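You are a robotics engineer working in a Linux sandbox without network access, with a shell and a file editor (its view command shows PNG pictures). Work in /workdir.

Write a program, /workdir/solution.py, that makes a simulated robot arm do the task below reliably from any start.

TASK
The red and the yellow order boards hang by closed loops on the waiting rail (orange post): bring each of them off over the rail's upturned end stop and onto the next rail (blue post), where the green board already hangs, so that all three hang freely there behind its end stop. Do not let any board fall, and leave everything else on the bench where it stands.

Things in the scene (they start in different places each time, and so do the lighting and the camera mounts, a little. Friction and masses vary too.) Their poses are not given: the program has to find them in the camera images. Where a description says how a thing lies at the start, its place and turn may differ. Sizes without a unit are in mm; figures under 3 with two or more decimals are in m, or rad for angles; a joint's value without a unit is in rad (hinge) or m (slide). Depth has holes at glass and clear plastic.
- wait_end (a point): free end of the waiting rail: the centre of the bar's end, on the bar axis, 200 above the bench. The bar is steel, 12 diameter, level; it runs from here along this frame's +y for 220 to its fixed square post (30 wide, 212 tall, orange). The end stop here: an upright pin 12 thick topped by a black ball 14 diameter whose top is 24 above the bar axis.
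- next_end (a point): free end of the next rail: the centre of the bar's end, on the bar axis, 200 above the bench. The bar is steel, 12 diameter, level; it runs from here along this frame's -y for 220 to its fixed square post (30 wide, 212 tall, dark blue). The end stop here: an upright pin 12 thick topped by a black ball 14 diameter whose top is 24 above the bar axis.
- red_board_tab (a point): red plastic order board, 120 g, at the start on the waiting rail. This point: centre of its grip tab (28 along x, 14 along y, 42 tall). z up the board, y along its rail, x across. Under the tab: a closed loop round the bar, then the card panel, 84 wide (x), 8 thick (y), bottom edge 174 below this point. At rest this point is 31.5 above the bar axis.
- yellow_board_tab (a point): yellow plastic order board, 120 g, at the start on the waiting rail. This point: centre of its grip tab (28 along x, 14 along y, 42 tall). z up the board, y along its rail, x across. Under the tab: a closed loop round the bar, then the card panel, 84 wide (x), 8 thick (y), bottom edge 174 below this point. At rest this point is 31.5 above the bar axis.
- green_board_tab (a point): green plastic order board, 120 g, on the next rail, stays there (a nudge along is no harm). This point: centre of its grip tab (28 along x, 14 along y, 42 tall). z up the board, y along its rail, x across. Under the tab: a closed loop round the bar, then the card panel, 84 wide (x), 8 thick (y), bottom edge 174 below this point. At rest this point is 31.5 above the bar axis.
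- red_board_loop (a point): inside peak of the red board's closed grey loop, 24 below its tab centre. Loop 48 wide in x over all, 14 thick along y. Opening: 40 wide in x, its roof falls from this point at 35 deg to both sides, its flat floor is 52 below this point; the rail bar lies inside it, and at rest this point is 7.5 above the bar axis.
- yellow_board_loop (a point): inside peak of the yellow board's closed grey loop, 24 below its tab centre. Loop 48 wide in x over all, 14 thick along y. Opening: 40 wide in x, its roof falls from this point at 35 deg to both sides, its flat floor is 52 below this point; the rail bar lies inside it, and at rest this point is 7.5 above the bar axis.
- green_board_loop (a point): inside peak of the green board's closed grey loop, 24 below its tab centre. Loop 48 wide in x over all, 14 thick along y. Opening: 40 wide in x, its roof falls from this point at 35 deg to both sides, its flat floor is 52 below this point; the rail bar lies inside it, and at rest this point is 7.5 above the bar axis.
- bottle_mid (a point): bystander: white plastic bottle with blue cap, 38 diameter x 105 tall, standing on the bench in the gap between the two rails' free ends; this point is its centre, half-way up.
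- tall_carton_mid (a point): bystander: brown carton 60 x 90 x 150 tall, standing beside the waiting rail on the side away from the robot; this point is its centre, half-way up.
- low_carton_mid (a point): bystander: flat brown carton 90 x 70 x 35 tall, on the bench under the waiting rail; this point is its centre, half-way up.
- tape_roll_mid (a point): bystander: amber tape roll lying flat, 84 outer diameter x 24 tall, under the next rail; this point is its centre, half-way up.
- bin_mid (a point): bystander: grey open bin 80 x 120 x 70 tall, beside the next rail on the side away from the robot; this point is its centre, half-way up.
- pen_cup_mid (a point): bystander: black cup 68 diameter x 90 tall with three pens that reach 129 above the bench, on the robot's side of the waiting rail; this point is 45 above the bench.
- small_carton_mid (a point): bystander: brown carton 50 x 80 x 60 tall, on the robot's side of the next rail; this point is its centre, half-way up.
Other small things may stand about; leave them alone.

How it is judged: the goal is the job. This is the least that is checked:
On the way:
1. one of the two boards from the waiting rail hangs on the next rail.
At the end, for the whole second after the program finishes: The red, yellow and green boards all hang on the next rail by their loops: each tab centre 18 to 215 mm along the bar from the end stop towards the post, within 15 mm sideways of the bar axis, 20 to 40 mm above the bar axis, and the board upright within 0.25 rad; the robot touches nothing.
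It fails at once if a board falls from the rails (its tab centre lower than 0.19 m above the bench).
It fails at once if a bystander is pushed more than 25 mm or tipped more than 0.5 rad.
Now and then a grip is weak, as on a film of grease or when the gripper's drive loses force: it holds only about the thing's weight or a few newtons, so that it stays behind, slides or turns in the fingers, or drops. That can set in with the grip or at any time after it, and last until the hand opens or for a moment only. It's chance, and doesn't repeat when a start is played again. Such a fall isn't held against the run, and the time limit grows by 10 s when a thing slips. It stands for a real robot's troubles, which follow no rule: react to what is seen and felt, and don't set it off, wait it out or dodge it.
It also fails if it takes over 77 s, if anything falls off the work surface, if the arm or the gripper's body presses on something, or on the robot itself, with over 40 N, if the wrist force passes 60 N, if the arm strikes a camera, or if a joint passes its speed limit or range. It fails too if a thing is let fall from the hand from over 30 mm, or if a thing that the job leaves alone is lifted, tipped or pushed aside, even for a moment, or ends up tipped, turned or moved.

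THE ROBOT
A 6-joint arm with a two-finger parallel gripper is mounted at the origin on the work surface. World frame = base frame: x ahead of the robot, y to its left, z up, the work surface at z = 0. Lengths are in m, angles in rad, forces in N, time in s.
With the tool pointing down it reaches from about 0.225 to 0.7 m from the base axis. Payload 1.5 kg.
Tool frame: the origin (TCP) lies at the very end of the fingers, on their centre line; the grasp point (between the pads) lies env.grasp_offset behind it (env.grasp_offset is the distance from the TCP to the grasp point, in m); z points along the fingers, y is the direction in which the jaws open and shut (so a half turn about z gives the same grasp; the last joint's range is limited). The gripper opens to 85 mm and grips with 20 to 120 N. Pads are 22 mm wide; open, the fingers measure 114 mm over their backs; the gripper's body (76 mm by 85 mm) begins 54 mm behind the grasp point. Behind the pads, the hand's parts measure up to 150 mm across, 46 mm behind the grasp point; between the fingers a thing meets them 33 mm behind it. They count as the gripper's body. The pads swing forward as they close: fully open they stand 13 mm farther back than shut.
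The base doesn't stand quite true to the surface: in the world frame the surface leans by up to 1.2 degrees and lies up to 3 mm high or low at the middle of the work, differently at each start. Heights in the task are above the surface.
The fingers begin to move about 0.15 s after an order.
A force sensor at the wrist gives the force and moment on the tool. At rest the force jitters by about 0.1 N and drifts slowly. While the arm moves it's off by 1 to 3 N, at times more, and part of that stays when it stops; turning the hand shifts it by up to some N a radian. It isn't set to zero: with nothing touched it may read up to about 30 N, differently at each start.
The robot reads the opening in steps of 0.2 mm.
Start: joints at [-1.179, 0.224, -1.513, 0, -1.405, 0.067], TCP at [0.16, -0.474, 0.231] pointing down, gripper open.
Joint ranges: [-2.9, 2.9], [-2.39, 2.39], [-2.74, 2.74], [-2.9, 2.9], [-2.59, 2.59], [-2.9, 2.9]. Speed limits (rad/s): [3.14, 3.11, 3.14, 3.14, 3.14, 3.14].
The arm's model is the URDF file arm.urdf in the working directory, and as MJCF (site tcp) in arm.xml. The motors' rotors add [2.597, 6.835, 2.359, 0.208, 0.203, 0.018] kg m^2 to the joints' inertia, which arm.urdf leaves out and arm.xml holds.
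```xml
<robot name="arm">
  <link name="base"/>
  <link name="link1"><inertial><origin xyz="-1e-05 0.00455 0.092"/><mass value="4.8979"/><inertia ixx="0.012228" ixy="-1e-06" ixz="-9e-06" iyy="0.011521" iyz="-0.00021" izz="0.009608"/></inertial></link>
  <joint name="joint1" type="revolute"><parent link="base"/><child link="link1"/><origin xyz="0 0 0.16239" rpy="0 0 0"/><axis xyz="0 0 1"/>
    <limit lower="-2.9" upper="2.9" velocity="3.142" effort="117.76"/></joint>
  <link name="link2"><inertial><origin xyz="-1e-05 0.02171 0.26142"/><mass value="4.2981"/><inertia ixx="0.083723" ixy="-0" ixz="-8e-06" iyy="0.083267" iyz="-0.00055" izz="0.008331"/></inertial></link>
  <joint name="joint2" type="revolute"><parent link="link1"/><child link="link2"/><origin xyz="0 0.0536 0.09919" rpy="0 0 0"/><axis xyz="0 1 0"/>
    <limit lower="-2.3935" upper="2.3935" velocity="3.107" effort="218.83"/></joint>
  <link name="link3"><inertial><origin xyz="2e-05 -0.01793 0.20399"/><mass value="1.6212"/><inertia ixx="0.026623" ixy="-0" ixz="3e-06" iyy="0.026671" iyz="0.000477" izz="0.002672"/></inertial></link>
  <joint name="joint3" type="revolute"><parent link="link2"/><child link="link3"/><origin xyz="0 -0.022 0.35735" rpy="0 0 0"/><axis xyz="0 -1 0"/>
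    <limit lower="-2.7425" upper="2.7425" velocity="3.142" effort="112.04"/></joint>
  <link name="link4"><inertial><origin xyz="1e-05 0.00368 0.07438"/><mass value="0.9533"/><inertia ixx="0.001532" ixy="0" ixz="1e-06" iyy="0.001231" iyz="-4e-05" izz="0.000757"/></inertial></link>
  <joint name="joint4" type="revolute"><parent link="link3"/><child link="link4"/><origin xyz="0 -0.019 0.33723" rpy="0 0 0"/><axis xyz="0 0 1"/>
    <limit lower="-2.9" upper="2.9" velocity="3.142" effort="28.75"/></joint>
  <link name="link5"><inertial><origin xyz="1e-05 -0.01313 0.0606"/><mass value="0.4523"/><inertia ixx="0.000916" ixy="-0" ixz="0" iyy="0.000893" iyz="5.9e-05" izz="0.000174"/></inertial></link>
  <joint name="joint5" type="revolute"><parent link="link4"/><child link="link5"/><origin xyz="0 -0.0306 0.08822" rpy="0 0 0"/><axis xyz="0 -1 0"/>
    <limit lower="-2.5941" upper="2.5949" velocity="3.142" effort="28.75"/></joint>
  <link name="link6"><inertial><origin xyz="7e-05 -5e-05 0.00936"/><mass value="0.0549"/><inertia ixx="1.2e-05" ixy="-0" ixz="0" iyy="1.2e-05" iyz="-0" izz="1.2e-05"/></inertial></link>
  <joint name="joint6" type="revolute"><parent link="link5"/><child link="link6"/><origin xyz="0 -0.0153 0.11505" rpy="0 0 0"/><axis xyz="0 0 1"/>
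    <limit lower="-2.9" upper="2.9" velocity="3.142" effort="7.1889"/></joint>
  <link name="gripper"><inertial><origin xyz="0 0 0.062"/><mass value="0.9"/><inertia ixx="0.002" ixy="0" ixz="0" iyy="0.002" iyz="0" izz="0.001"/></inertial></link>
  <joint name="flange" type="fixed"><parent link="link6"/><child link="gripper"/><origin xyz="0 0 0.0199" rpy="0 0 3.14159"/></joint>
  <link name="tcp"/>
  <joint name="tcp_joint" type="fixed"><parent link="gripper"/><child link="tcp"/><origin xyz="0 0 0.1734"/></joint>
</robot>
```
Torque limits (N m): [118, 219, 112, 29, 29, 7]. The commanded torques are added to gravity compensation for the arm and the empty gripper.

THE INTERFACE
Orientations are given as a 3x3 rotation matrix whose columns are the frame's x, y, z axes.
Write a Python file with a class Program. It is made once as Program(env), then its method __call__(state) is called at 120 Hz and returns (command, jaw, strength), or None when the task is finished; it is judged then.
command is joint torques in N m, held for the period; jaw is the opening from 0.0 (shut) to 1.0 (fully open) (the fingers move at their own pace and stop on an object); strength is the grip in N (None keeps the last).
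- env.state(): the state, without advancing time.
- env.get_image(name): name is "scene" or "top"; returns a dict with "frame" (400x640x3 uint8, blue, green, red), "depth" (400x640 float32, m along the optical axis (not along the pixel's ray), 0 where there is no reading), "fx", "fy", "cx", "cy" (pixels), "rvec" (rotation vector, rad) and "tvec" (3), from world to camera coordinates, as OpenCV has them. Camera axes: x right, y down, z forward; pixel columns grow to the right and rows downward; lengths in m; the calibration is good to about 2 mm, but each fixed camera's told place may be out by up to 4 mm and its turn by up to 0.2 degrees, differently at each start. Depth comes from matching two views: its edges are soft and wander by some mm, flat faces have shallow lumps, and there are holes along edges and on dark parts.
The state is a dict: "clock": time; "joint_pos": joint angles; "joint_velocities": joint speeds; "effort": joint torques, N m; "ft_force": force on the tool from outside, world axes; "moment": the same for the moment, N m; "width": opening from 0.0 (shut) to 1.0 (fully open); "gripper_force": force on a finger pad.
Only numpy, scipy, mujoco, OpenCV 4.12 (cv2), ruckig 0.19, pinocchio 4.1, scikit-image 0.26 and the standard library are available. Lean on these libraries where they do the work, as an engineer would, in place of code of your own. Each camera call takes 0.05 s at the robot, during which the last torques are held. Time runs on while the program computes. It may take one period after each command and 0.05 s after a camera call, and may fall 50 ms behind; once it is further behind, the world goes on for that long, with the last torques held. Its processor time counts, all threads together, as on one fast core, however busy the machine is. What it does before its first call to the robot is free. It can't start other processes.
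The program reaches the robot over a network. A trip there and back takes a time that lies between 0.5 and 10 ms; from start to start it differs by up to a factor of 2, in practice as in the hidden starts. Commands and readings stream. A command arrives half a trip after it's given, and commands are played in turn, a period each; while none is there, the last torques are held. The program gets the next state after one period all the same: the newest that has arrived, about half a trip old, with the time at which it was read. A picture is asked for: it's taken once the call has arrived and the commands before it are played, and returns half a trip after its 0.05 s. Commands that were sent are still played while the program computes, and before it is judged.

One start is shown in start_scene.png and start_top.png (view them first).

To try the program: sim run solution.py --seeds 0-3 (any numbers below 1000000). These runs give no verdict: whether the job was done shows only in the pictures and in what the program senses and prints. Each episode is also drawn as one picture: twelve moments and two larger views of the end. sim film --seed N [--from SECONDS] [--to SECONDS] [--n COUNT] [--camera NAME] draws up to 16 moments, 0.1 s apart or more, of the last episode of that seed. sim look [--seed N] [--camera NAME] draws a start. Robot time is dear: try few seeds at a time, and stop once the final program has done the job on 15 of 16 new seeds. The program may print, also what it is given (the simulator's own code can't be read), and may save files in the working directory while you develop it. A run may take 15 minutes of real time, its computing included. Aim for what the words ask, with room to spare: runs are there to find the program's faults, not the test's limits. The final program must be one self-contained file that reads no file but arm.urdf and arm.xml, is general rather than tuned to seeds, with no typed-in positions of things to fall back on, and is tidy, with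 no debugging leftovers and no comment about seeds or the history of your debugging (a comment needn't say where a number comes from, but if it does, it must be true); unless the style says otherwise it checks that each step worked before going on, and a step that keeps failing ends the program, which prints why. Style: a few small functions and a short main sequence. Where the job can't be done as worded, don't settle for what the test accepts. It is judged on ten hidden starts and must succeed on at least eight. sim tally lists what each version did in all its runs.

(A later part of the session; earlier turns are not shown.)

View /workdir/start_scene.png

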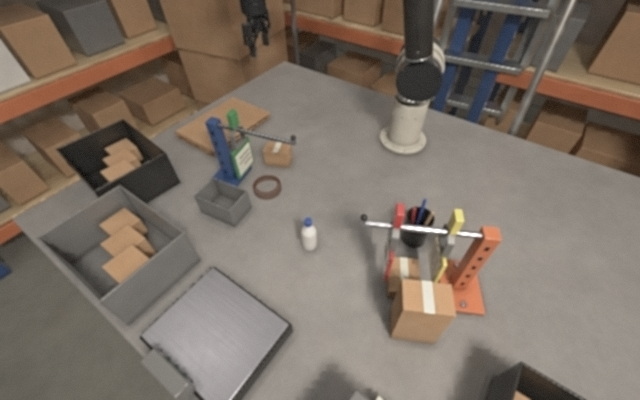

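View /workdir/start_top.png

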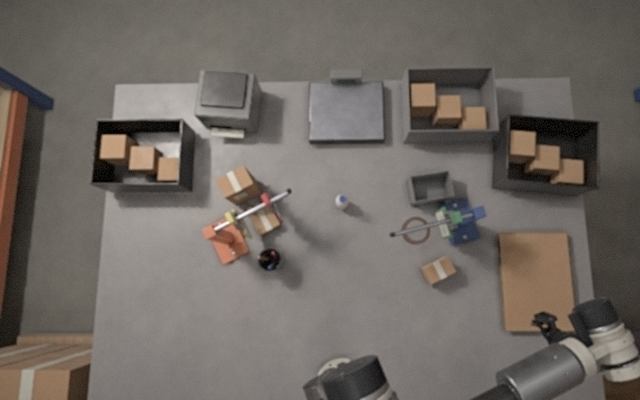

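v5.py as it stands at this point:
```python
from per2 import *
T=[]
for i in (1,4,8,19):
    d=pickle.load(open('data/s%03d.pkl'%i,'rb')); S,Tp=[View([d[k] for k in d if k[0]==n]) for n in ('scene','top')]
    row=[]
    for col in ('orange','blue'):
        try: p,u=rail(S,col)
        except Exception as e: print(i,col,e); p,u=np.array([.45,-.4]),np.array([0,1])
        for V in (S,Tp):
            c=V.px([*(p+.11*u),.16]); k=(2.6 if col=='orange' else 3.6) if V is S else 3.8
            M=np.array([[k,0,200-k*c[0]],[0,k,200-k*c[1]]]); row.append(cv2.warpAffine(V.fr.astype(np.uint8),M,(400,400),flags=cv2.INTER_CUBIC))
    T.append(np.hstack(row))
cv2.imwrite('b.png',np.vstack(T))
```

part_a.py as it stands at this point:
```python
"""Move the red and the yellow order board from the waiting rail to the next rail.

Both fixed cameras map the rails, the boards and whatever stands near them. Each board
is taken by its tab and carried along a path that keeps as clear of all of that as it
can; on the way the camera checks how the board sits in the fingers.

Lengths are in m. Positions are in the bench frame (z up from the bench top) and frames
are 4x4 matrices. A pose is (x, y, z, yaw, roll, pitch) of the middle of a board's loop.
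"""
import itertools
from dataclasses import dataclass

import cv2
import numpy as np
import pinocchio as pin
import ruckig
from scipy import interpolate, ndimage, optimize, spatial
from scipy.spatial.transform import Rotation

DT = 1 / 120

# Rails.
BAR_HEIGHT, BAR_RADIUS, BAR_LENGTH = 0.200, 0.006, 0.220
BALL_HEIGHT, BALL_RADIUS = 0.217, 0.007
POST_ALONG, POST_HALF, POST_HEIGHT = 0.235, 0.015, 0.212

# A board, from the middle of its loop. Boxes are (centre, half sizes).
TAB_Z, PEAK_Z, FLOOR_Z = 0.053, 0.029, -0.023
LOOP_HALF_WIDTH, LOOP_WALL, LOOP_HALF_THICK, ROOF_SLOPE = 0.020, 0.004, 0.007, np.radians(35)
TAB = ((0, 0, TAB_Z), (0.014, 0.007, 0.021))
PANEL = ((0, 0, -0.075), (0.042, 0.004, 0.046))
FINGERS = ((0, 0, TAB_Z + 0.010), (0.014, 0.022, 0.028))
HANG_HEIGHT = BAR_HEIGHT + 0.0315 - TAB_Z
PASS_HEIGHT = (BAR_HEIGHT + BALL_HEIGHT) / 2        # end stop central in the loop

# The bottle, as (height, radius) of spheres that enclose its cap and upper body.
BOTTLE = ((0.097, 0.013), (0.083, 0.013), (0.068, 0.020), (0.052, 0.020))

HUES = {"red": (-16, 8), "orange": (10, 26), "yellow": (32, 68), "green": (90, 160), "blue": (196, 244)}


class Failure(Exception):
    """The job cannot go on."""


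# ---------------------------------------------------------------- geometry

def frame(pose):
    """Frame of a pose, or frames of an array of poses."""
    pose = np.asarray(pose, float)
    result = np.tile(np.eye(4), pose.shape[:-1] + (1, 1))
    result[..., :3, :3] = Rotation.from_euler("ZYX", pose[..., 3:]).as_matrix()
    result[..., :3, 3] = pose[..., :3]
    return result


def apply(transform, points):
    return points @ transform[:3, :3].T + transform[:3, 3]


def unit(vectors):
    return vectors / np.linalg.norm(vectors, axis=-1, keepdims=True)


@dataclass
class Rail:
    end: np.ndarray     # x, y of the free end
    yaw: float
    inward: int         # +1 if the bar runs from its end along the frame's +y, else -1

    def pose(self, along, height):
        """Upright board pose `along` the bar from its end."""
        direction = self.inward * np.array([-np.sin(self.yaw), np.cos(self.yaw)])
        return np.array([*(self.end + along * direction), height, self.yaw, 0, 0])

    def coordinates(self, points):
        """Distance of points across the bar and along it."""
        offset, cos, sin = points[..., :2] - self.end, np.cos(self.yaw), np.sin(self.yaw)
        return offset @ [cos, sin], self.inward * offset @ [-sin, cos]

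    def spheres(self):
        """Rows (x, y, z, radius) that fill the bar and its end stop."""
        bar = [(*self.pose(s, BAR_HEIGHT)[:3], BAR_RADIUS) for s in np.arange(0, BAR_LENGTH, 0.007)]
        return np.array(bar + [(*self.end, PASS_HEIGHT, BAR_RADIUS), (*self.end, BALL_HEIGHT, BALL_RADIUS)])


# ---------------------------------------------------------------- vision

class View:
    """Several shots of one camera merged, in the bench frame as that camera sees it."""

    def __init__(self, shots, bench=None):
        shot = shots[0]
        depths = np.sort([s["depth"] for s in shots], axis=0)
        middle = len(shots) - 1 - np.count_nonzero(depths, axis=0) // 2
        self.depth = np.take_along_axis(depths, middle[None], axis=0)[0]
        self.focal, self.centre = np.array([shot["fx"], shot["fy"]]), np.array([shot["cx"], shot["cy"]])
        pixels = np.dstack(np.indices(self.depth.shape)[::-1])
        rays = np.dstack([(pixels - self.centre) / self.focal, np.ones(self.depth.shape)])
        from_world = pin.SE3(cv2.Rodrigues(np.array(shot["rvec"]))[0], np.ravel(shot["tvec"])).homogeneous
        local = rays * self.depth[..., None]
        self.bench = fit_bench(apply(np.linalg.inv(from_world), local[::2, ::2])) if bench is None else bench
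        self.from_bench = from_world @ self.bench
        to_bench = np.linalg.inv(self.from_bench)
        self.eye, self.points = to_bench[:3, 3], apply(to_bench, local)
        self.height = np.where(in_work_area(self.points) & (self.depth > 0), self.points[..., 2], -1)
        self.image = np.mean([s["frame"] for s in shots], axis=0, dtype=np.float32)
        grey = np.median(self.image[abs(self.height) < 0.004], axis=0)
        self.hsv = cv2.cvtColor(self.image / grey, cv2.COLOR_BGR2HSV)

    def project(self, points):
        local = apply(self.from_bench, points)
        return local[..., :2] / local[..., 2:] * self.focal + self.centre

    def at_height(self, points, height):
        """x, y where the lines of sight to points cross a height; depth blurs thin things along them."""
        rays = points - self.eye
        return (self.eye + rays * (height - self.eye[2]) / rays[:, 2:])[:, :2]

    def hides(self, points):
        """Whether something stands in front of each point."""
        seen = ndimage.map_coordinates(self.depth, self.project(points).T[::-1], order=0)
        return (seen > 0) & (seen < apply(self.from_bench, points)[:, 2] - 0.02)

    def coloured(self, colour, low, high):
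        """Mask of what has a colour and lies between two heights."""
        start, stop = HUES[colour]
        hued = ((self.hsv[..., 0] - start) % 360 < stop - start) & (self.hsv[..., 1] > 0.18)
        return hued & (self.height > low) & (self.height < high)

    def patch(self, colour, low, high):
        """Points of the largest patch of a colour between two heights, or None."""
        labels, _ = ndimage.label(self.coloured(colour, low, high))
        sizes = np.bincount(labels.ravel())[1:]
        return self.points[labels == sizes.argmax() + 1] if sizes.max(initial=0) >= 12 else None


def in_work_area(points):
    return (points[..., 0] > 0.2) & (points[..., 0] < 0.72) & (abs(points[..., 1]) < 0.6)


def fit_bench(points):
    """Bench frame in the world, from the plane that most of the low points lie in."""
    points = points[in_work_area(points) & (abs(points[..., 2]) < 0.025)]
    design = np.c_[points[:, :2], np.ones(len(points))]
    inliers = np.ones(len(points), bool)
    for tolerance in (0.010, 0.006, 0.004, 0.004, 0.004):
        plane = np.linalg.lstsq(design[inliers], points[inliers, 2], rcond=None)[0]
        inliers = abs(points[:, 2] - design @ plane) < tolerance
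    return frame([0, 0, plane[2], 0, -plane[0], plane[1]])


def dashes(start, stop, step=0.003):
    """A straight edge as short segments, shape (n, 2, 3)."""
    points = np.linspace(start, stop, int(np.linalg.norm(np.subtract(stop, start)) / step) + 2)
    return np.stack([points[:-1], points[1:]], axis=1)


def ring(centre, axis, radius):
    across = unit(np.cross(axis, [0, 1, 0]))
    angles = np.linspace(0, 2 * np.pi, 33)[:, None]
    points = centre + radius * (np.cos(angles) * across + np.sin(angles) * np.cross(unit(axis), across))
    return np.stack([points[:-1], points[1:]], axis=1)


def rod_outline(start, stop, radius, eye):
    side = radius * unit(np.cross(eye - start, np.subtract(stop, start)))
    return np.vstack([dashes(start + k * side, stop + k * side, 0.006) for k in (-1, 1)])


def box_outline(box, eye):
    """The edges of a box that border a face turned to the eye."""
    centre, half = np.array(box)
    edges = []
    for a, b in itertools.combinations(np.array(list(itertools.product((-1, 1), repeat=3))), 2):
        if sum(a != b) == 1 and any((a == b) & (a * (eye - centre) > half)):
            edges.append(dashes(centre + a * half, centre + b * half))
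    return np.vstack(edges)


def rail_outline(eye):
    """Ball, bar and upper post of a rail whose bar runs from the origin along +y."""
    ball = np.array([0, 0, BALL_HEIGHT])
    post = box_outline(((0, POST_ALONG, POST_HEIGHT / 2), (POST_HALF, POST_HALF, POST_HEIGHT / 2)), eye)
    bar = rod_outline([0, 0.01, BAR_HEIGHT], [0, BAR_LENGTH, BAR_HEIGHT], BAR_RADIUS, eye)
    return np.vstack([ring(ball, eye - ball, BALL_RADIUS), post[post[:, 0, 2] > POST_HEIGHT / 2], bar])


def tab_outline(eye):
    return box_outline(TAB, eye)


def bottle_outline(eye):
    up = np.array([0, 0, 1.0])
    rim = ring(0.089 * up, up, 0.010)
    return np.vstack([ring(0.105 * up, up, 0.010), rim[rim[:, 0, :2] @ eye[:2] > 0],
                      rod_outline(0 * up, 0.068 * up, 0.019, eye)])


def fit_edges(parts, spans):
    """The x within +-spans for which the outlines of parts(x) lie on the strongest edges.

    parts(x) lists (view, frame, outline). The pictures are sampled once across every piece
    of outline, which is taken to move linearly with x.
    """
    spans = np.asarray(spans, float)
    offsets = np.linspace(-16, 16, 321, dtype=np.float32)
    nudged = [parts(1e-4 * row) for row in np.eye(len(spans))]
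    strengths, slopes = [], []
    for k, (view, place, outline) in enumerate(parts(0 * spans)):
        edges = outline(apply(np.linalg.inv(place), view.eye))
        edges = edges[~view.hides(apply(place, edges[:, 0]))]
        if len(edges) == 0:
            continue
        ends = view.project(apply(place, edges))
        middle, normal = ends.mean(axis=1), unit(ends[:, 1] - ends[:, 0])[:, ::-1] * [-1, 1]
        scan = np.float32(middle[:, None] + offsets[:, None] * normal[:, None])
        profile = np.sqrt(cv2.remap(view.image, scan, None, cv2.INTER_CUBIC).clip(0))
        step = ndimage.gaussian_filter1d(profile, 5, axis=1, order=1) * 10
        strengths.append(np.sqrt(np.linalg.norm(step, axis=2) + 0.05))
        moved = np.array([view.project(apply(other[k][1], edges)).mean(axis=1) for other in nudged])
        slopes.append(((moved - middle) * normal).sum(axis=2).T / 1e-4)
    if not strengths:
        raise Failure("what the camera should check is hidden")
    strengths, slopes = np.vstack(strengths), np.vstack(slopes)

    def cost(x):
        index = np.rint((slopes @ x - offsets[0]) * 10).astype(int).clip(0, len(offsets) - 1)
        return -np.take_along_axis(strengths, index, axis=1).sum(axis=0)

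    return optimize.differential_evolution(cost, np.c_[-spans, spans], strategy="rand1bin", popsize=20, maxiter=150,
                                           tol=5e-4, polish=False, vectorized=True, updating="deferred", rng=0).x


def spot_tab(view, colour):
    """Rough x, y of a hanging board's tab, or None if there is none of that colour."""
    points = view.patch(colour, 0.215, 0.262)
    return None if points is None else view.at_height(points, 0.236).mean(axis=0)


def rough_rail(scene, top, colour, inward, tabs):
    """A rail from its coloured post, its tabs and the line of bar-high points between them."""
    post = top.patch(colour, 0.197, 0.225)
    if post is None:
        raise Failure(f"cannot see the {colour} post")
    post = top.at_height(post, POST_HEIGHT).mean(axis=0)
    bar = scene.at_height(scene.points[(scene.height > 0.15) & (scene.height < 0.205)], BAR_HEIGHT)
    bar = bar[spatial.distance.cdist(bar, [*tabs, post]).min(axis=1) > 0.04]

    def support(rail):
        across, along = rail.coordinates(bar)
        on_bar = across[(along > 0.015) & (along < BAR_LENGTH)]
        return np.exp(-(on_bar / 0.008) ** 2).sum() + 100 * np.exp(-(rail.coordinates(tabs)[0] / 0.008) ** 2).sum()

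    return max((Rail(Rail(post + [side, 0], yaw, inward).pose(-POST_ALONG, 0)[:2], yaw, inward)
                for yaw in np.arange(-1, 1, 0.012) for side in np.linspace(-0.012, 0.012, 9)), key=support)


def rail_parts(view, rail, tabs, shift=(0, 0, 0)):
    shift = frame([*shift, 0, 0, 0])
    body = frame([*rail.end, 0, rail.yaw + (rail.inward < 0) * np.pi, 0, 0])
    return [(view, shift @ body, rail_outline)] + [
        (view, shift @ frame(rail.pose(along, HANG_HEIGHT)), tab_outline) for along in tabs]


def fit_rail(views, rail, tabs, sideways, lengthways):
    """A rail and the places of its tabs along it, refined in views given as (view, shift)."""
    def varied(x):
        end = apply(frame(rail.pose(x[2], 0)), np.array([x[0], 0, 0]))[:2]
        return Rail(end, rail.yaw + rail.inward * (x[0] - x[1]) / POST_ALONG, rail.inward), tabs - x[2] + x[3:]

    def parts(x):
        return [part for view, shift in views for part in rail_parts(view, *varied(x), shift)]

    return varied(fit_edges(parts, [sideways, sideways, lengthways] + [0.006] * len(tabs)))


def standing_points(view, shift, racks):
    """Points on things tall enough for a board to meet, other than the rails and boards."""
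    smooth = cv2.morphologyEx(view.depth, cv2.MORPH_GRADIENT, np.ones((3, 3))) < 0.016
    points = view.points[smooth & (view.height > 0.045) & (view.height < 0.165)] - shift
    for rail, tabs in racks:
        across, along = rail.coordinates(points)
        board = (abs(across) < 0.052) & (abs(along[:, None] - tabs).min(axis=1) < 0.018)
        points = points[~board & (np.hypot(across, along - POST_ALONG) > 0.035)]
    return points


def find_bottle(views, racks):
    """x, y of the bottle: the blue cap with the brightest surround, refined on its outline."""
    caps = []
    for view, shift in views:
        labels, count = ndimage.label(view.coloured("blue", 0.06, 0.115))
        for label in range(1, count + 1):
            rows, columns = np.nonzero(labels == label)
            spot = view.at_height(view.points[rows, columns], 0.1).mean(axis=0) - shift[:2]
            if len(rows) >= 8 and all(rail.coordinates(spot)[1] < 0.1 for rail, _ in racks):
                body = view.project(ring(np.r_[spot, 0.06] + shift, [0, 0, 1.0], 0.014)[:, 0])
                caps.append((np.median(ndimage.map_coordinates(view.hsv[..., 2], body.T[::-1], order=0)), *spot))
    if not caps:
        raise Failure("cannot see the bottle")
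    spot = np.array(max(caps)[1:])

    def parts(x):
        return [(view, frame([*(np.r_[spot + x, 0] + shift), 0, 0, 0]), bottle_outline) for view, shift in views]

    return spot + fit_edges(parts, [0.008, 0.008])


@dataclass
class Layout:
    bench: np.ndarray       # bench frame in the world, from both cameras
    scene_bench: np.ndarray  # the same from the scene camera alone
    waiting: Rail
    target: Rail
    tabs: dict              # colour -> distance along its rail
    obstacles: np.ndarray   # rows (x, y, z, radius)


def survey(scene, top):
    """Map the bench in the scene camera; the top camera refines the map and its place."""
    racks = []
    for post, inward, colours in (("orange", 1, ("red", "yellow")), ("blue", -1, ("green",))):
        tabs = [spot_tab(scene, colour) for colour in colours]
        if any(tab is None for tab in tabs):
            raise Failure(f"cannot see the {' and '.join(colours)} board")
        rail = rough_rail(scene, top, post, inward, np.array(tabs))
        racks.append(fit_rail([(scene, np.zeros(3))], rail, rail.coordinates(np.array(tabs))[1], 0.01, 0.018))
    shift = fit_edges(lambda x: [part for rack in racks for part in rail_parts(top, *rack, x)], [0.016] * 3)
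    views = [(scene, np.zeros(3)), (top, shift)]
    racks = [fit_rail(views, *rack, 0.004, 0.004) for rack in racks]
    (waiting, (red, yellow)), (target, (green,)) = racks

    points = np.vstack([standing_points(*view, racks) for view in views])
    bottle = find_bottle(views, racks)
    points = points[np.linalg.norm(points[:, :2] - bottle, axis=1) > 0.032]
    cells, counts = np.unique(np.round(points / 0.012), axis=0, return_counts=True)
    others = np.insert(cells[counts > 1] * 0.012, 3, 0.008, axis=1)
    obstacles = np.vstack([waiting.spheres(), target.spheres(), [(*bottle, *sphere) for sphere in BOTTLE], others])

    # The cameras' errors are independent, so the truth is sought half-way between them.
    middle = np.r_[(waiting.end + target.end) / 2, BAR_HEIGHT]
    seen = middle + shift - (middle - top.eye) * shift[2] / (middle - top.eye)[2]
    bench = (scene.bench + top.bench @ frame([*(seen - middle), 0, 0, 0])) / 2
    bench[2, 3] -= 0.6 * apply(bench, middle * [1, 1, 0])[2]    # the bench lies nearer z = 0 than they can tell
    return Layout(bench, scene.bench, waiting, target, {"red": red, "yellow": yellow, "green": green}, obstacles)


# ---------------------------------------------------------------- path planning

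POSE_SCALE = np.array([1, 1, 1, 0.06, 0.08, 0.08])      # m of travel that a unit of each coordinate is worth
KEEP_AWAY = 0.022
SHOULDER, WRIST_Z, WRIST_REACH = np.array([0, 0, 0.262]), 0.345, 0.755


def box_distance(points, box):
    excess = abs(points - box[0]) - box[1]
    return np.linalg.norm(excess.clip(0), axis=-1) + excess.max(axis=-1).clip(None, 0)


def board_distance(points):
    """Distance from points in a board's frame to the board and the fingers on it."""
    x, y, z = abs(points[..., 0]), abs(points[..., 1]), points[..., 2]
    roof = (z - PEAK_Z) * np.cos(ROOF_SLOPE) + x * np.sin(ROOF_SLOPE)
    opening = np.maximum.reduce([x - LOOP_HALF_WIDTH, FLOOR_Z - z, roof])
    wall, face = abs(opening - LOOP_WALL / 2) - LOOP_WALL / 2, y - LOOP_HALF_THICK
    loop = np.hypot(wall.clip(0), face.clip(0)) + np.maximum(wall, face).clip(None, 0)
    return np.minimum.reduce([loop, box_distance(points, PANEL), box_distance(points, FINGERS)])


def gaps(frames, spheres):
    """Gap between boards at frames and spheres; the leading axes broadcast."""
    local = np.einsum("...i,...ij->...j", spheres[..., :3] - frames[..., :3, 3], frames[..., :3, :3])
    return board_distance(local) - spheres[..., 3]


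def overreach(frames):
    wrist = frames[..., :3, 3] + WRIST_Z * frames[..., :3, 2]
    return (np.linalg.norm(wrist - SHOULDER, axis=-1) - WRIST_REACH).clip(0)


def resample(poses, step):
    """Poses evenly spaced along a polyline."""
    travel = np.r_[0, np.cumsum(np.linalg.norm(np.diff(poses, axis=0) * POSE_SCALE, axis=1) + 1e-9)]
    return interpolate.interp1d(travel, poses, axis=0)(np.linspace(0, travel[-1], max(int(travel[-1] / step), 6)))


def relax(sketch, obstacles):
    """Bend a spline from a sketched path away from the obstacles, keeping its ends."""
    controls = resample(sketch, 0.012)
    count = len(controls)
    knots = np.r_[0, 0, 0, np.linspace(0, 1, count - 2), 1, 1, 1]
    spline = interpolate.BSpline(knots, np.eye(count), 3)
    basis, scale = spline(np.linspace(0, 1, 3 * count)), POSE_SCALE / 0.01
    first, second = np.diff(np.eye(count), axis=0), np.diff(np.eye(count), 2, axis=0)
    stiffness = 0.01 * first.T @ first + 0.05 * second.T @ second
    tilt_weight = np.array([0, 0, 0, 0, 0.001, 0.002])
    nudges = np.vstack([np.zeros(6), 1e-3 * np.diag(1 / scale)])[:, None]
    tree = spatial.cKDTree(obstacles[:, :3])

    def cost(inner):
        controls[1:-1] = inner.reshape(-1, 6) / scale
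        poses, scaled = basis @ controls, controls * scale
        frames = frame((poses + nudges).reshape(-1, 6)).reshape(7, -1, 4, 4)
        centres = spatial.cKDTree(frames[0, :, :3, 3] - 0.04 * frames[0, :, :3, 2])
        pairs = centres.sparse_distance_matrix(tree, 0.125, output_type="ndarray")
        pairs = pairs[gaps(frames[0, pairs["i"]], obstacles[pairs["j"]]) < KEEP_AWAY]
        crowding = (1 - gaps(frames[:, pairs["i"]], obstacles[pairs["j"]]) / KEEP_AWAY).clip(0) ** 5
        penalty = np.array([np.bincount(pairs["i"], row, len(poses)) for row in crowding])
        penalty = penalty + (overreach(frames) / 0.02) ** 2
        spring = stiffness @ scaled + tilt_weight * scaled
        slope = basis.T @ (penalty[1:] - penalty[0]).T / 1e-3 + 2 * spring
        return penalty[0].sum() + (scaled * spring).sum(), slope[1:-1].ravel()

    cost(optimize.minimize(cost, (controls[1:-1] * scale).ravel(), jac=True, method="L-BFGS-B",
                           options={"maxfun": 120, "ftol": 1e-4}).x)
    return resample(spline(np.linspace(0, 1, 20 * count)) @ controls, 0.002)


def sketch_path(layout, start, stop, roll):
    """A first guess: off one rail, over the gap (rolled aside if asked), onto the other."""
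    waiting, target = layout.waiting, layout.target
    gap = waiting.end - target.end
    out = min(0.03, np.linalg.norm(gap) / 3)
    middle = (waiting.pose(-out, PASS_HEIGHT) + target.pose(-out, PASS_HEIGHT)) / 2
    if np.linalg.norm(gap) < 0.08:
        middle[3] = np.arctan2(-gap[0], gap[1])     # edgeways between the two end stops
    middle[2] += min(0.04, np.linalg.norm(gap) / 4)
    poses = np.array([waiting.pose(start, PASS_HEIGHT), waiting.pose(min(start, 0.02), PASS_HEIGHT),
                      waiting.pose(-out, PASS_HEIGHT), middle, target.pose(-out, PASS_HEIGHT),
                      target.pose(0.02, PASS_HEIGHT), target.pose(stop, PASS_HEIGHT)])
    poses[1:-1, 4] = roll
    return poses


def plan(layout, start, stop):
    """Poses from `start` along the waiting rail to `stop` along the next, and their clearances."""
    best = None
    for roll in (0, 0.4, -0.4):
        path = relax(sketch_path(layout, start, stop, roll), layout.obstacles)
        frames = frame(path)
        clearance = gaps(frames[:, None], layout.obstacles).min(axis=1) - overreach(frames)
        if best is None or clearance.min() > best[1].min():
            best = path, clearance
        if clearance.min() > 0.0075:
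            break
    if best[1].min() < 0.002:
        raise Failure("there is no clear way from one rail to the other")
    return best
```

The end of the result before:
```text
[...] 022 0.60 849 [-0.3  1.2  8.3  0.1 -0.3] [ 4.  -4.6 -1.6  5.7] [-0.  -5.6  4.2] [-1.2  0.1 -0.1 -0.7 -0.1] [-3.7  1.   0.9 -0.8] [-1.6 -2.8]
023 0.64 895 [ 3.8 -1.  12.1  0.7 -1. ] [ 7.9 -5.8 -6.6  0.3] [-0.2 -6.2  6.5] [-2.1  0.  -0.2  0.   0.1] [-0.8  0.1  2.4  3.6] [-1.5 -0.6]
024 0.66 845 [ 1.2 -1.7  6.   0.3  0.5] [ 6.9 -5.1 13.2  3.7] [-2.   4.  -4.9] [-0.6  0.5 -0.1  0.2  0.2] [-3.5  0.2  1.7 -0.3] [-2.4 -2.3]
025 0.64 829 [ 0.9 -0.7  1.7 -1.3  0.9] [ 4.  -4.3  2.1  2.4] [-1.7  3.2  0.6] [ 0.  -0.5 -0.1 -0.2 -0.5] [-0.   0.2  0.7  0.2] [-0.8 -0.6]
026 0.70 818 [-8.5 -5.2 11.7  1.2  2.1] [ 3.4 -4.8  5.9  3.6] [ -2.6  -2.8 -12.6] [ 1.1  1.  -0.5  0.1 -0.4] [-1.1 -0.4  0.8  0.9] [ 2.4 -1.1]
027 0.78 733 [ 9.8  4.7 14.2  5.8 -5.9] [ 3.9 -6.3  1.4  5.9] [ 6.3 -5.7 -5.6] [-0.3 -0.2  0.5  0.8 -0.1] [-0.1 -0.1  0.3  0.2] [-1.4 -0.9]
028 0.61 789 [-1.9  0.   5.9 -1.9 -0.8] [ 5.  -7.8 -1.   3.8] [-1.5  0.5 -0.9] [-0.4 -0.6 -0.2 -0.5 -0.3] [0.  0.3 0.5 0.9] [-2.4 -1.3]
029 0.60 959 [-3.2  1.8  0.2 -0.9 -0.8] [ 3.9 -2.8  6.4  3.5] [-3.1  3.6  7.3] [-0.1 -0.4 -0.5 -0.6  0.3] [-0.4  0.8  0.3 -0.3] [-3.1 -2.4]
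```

```bash
cd /workdir; cat > t2.py <<'E'
import pickle,glob,time,sys
import part_a as A
from part_a import *
T=[]
for i in map(int,sys.argv[1:]):
    d=pickle.load(open('data/s%03d.pkl'%i,'rb'))
    S,Tp=[View([d[k] for k in d if k[0]==n]) for n in ('scene','top')]
    calls=[];fe=A.fit_edges
    def spy(p,s):
        x=fe(p,s); calls.append(p(x)); return x
    A.fit_edges=spy; L=survey(S,Tp); A.fit_edges=fe; row=[]
    for r,ps in ((L.waiting,calls[-3]),(L.target,calls[-2])):
      for V in (S,Tp):
        c=V.project(r.pose(.12,.21)[:3]); k=(2.4 if r is L.waiting else 3.8) if V is S else 3.5
        W=np.array([[k,0,200-k*c[0]],[0,k,130-k*c[1]]]); a=cv2.warpAffine(V.image.astype(np.uint8),W,(400,260),flags=cv2.INTER_CUBIC)
        for v,pl,ol in ps+calls[-1]:
            if v is V:
                for q in V.project(apply(pl,ol(apply(np.linalg.inv(pl),V.eye))[:,0]))@W[:,:2].T+W[:,2]: cv2.circle(a,tuple(np.round(q).astype(int).tolist()),0,(255,255,0))
        cv2.putText(a,str(i),(2,14),0,.5,(0,255,255)); row.append(a)
    T.append(np.hstack(row))
cv2.imwrite('a.png',np.vstack(T))
E
python t2.py 4 9 27 21 16 2
```

View /workdir/a.png

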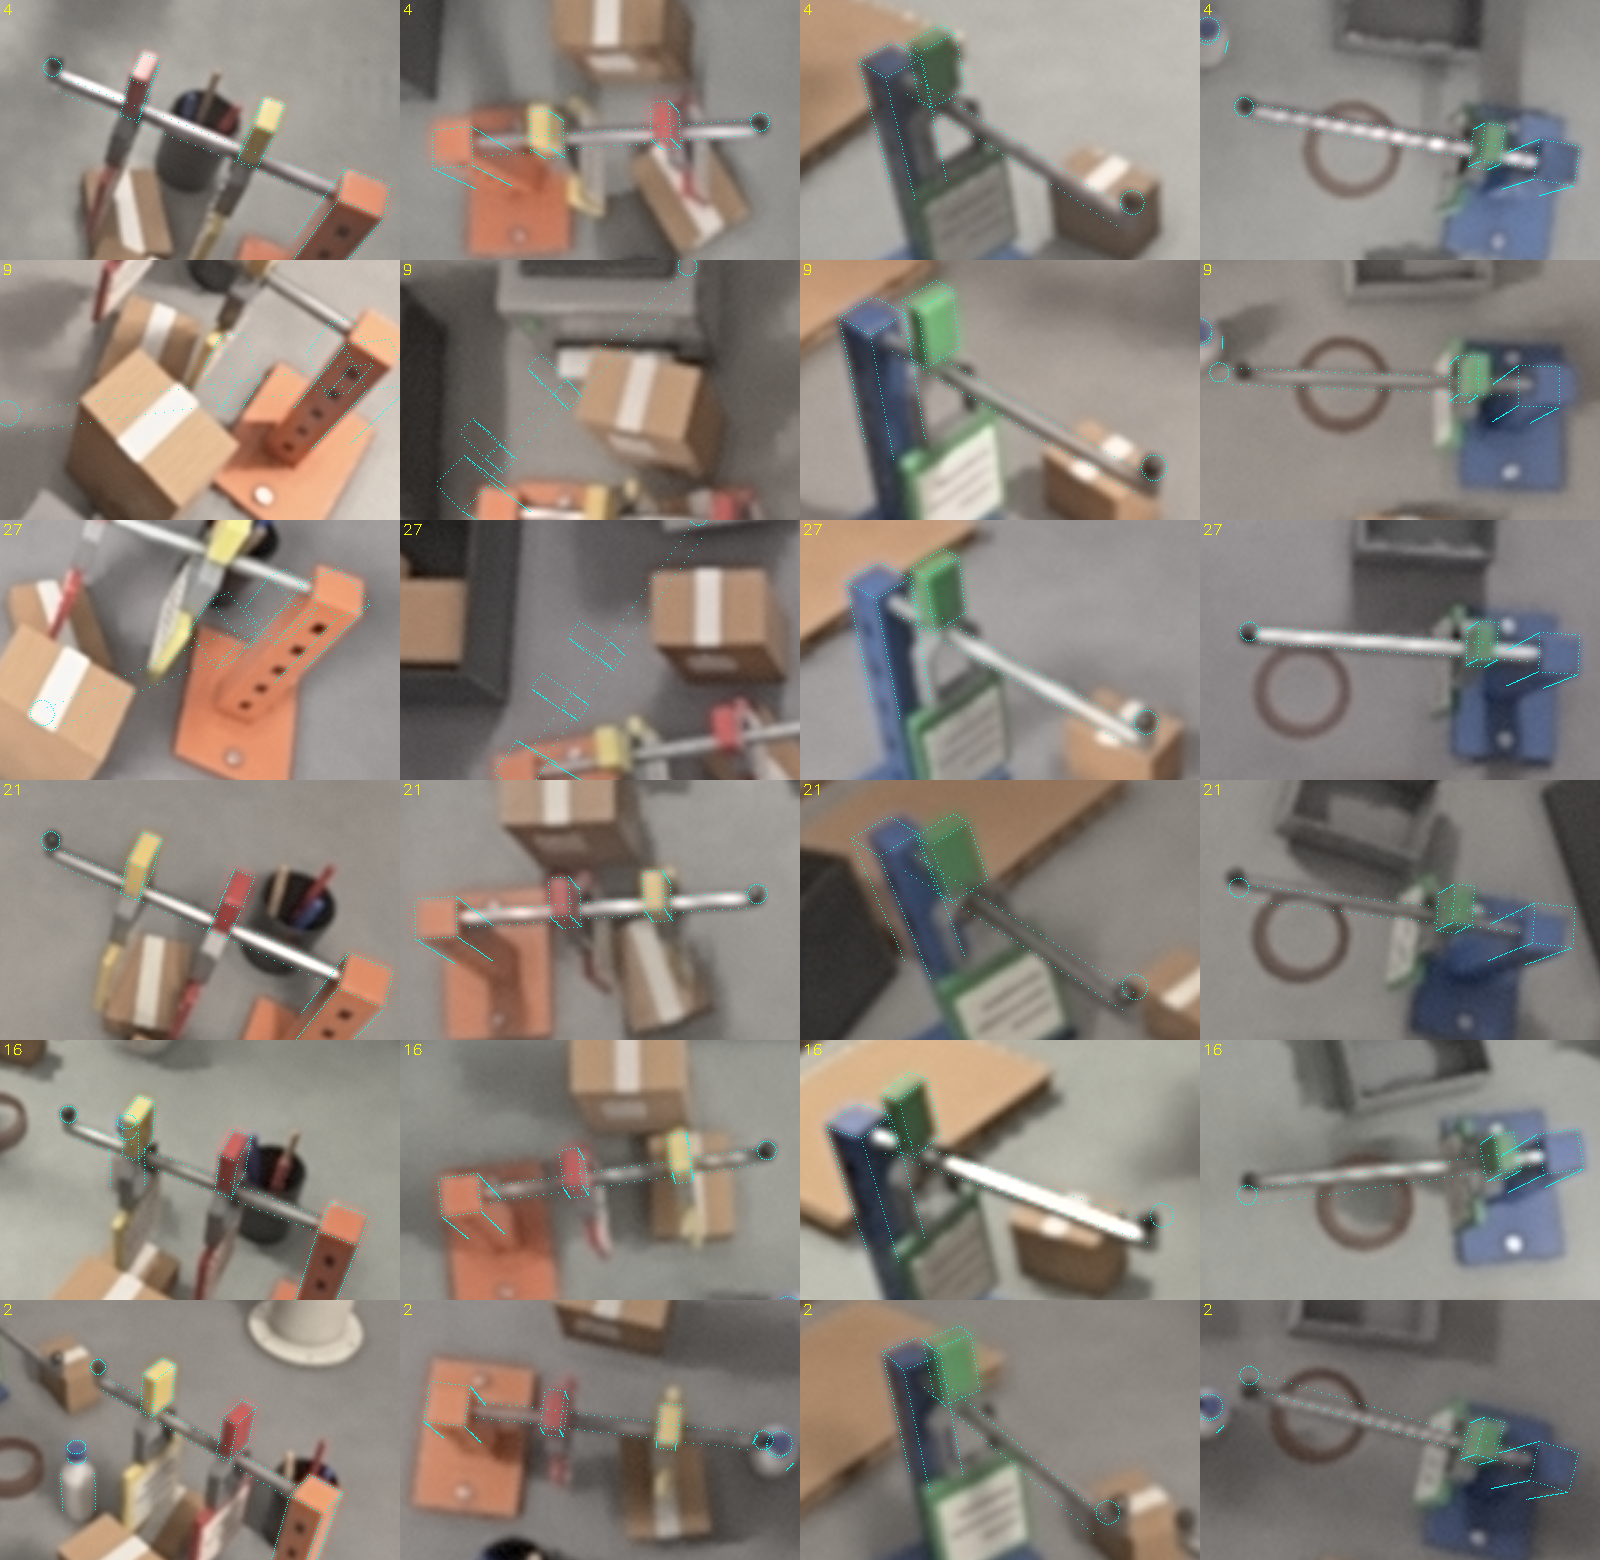

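```bash
cd /workdir; python - <<'E'
t=open('part_a.py').read()
t=t.replace("(scene.height > 0.15) & (scene.height < 0.205)","(scene.height > 0.175) & (scene.height < 0.205)")
a=t.index('def rail_outline'); b=t.index('def tab_outline')
t=t[:a]+'''def ball_outline(eye):
    centre = np.array([0, 0, BALL_HEIGHT])
    return ring(centre, eye - centre, BALL_RADIUS)


def post_outline(eye):
    edges = box_outline(((0, 0, POST_HEIGHT / 2), (POST_HALF, POST_HALF, POST_HEIGHT / 2)), eye)
    return edges[edges[:, 0, 2] > POST_HEIGHT / 2]


'''+t[b:]
t=t.replace('''        strengths.append(np.sqrt(np.linalg.norm(step, axis=2) + 0.05))
''','''        if outline is ball_outline:     # black, so only steps that brighten outwards count
            strengths.append(4 * np.sqrt(step.sum(axis=2).clip(0) + 0.05))
        else:
            strengths.append(np.sqrt(np.linalg.norm(step, axis=2) + 0.05))
''')
a=t.index('def rail_parts'); b=t.index('def fit_rail')
t=t[:a]+'''def rail_parts(view, rail, tabs, shift):
    places = [(0, 0, ball_outline), (POST_ALONG, 0, post_outline)] + [(s, HANG_HEIGHT, tab_outline) for s in tabs]
    return [(view, frame(rail.pose(along, height) + [*shift, 0, 0, 0]), outline) for along, height, outline in places]


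'''+t[b:]
t=t.replace("[1], 0.01, 0.018))","[1], 0.014, 0.02))")
open('part_a.py','w').write(t)
E
export OMP_NUM_THREADS=1 OPENBLAS_NUM_THREADS=1; python t1.py && python t2.py 4 9 27 21 16 2
```

View /workdir/a.png

```text
000 0.70 917 [-4.1  2.5  5.1  0.1 -1.9] [ 3.4 -2.1  4.6  1.2] [5.9 1.1 5.7] [ 1.1  0.1  0.7 -0.1  0.8] [-0.9  0.   1.2 -0.6] [-1.2  0.8]
001 0.67 984 [ 1.3 -8.3  2.1  0.5  3.7] [ 9.4 -4.9  2.5 -0.7] [-10.9   2.1  13.3] [ 1.8  0.8 -0.6 -0.4  0.3] [-2.6  0.9  1.6 -1.2] [-2.   0.7]
002 0.66 801 [-2.4 -0.3  9.7 -2.3 -1.4] [ 6.1 -6.3  3.9  5.1] [ 5.8 -1.6  3.5] [ 1.6 -0.3 -0.1  0.3  0.2] [-1.8  0.8  1.  -2.5] [-2.9 -2.2]
003 0.58 929 [ 2.3 -2.3 13.9  0.1 -0.3] [10.1 -4.9  3.6 -0.3] [ 0.8 -3.6 -6.1] [ 0.6  1.7 -0.1 -0.4 -0.6] [-2.1 -0.2  1.6 -0.7] [-0.2 -0.4]
004 0.59 883 [-14.    7.2   8.2   1.2  -1.1] [ 3.8 -3.6  3.   1.3] [-2.  -1.8 -7.1] [-3.1  1.9  1.  -0.9  0.9] [ 0.3  0.6  0.7 -0.5] [-0.  -1.2]
005 0.62 700 [-1.7  2.7  3.3 -1.1 -0.6] [ 6.3 -5.   5.5  3.3] [-0.7  1.1 -0.4] [ 0.4  1.4 -0.3  0.1  0.2] [-1.5  0.1  0.9 -0.5] [-0.4  0.6]
006 0.68 800 [ 0.3 -4.1  7.2  0.2 -0.9] [-1.6 -3.5  5.4  4.3] [-1.9 -1.3 -7.2] [-0.4 -1.3 -0.2  0.1 -0.2] [ 0.7 -0.1 -0.6 -0.4] [1.5 0.6]
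007 0.70 1112 [ 6.9 -1.4 11.2 -0.8 -0.7] [1.2 0.3 4.1 0.9] [  3.3  -2.4 -15.4] [-4.   1.7  0.3 -0.   0.3] [1.  1.1 0.3 1.3] [-1.1 -1.6]
008 0.61 848 [-6.8  1.5  6.2 -1.5 -4.6] [1.1 6.2 1.8 0.9] [-5.3 -2.2  2.7] [ 1.7 -0.5  0.4  0.2 -0.3] [ 0.4 -1.   0.3  1.2] [-1.5 -0.5]
009 0.75 844 [-0.8  1.   8.7 -1.  -0.4] [ 9.8 -4.7  2.  -0.6] [ 8.4 -1.9 -4. ] [-0.1  0.3 -0.1  0.4  0.2] [-1.8  1.   1.3 -0.6] [-0.1 -0.5]
010 0.59 931 [-3.7  3.5  5.6 -1.  -0.6] [ 2.7 -1.9  0.2 -0.5] [-4.9 -3.4 11.5] [ 0.   1.5 -0.1  0.2  0.5] [-0.3 -0.2  0.5  1.1] [0.7 1. ]
011 0.59 867 [ 0.2  1.6  7.  -0.5  0. ] [ 6.3 -4.8  0.9  5. ] [-5.2 -0.7  5.7] [ 1.1 -0.3 -0.2  0.4  0.1] [-3.   0.6  1.9 -1.8] [-0.1  0.2]
012 0.59 760 [ 0.5  0.1  5.8  0.6 -0.9] [ 3.1  1.3  4.9 -0.9] [-4.2 -0.1  1. ] [ 0.   0.5  0.2 -0.3  0.1] [-1.1  0.7  1.3 -1.6] [-1.5  0.3]
013 0.64 960 [ 5.4 -1.7  9.4 -1.   0.1] [12.2 -5.1  1.   0.3] [-3.7 -3.7  2.2] [-3.   4.  -2.1 -0.1 -0.3] [-3.7  2.7  2.2 -2.2] [3.7 1.5]
014 0.57 955 [ 0.   1.1  3.3  0.7 -1.8] [ 2.8 -2.6  3.4  1.6] [-3.9  0.2  3.6] [-0.1  0.2  0.1 -0.2  0.4] [-0.6  0.5  0.   0.4] [-1.3 -1.6]
015 0.60 903 [-0.9 -1.1  0.3 -1.  -0.1] [ 8.7 -9.3  7.1  4.8] [  2.9   3.8 -10.7] [ 0.1 -0.4 -0.2 -0.2 -0. ] [-1.5  1.1  1.1  0.1] [0.4 0.1]
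016 0.60 945 [ 2.2 -4.  16.   0.7 -1.9] [  6.6 -11.7  -0.4   6. ] [  0.   -6.1 -16. ] [-1.2  1.7 -0.2  0.1  0.6] [-0.5  1.8  0.6  1. ] [0.7 0.4]
017 0.58 947 [-3.4  2.4  2.1  1.2 -0.6] [-0.3 -0.9  1.9  4.7] [-13.8   2.2  10.6] [ 0.9 -0.7  0.4 -0.8  0.5] [-1.   1.6  1.5 -0.5] [-2.   0.6]
018 0.65 961 [-3.8 -6.7  4.8 -0.1 -1.3] [ 3.9 -5.1 -2.1  1.5] [-3.5 -2.6 15.8] [ 1.  -1.3  0.4 -0.2  0.2] [-1.1  0.7  1.2  2.1] [-2.   0.4]
019 0.60 970 [ 0.2 -0.7  4.1 -0.8 -0.2] [ 4.8 13.9  5.3 -6. ] [5.5 1.3 2.8] [ 0.3 -0.2  0.  -0.1  0. ] [-0.6 -0.5  0.1 -6. ] [-0.6 -1.4]
020 0.57 788 [-4.2 -1.7  8.3 -0.4  0.1] [0.9 2.4 1.2 1.4] [-2.6 -2.3 -3.4] [ 0.1 -0.4  0.2  0.7 -0.1] [-0.2  1.7  0.  -2.5] [ 0.8 -0.7]
021 0.56 1179 [ 1.  -1.8  1.7 -0.7 -0.3] [ 9.   5.2  9.8 -5.3] [-4.8  2.8  9.4] [ 0.7 -0.5  0.4 -0.1  0. ] [-3.6 -0.3  1.   1. ] [3.  0.1]
022 0.55 838 [-2.5  1.5  8.5 -0.9 -0.7] [ 4.4 -5.4  0.9  6. ] [ 0.7 -5.4  1.3] [ 0.6 -0.6  0.5  0.3  0. ] [-0.5  1.4  0.1  0. ] [-1.5 -2.6]
023 0.56 843 [ 6.1 -1.6 12.8  0.8 -1.1] [ 5.5 -6.9 -3.7  2.8] [-1.9 -6.9 -2.9] [-3.5  2.4 -0.   0.1  0.5] [ 0.4  1.4  0.7 -0.3] [-2.2 -0.3]
024 0.77 826 [ 1.9 -2.2  6.3  0.5  0.3] [13.6 -4.5 11.1  2.1] [-2.3  3.3 -2.1] [-1.2  1.4 -0.2 -0.5  0.4] [ 0.4 -1.   2.6  2.1] [-2.4 -2. ]
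025 0.64 857 [ 0.9 -1.   1.7 -1.4  0.9] [ 5.3 -3.6  2.4  2.4] [-1.8  2.8  4. ] [ 0.  -0.4  0.2 -0.  -0.5] [-0.3  0.1  0.5 -0.4] [-1.2 -0.6]
026 0.91 829 [-6.9 -5.7 12.3  0.8  1.5] [ 3.1 -4.5  6.3  3.9] [ -2.6  -3.2 -13.3] [-2.   2.  -1.   0.6  0.3] [-0.1 -0.6 -0.3  0.7] [ 2.4 -1.4]
027 0.62 712 [ 5.8 -5.8 13.   0.2 -0.6] [ 3.9 -7.1  2.2  6. ] [ 2.7 -3.9 -4. ] [-3.1  1.6  0.2  0.5  0.4] [ 0.5  0.5  0.2 -0.4] [-1.1 -1. ]
028 0.57 825 [-2.1  0.6  6.2 -1.8 -0.9] [ 8.5 -7.5 -1.2  3.6] [-3.3 -0.5  4.9] [ 0.4 -0.2  0.  -0.3 -0.2] [-0.8  1.5  0.4 -0.6] [-1.3 -0.7]
029 0.61 930 [-1.  -1.4  0.5 -1.7 -0.5] [ 5.  -3.1  6.6  3.9] [-3.1  4.1  2. ] [ 0.7  0.1 -0.2  0.1 -0.2] [-2.   1.3  1.1  0.4] [-2.4 -2.7]
```

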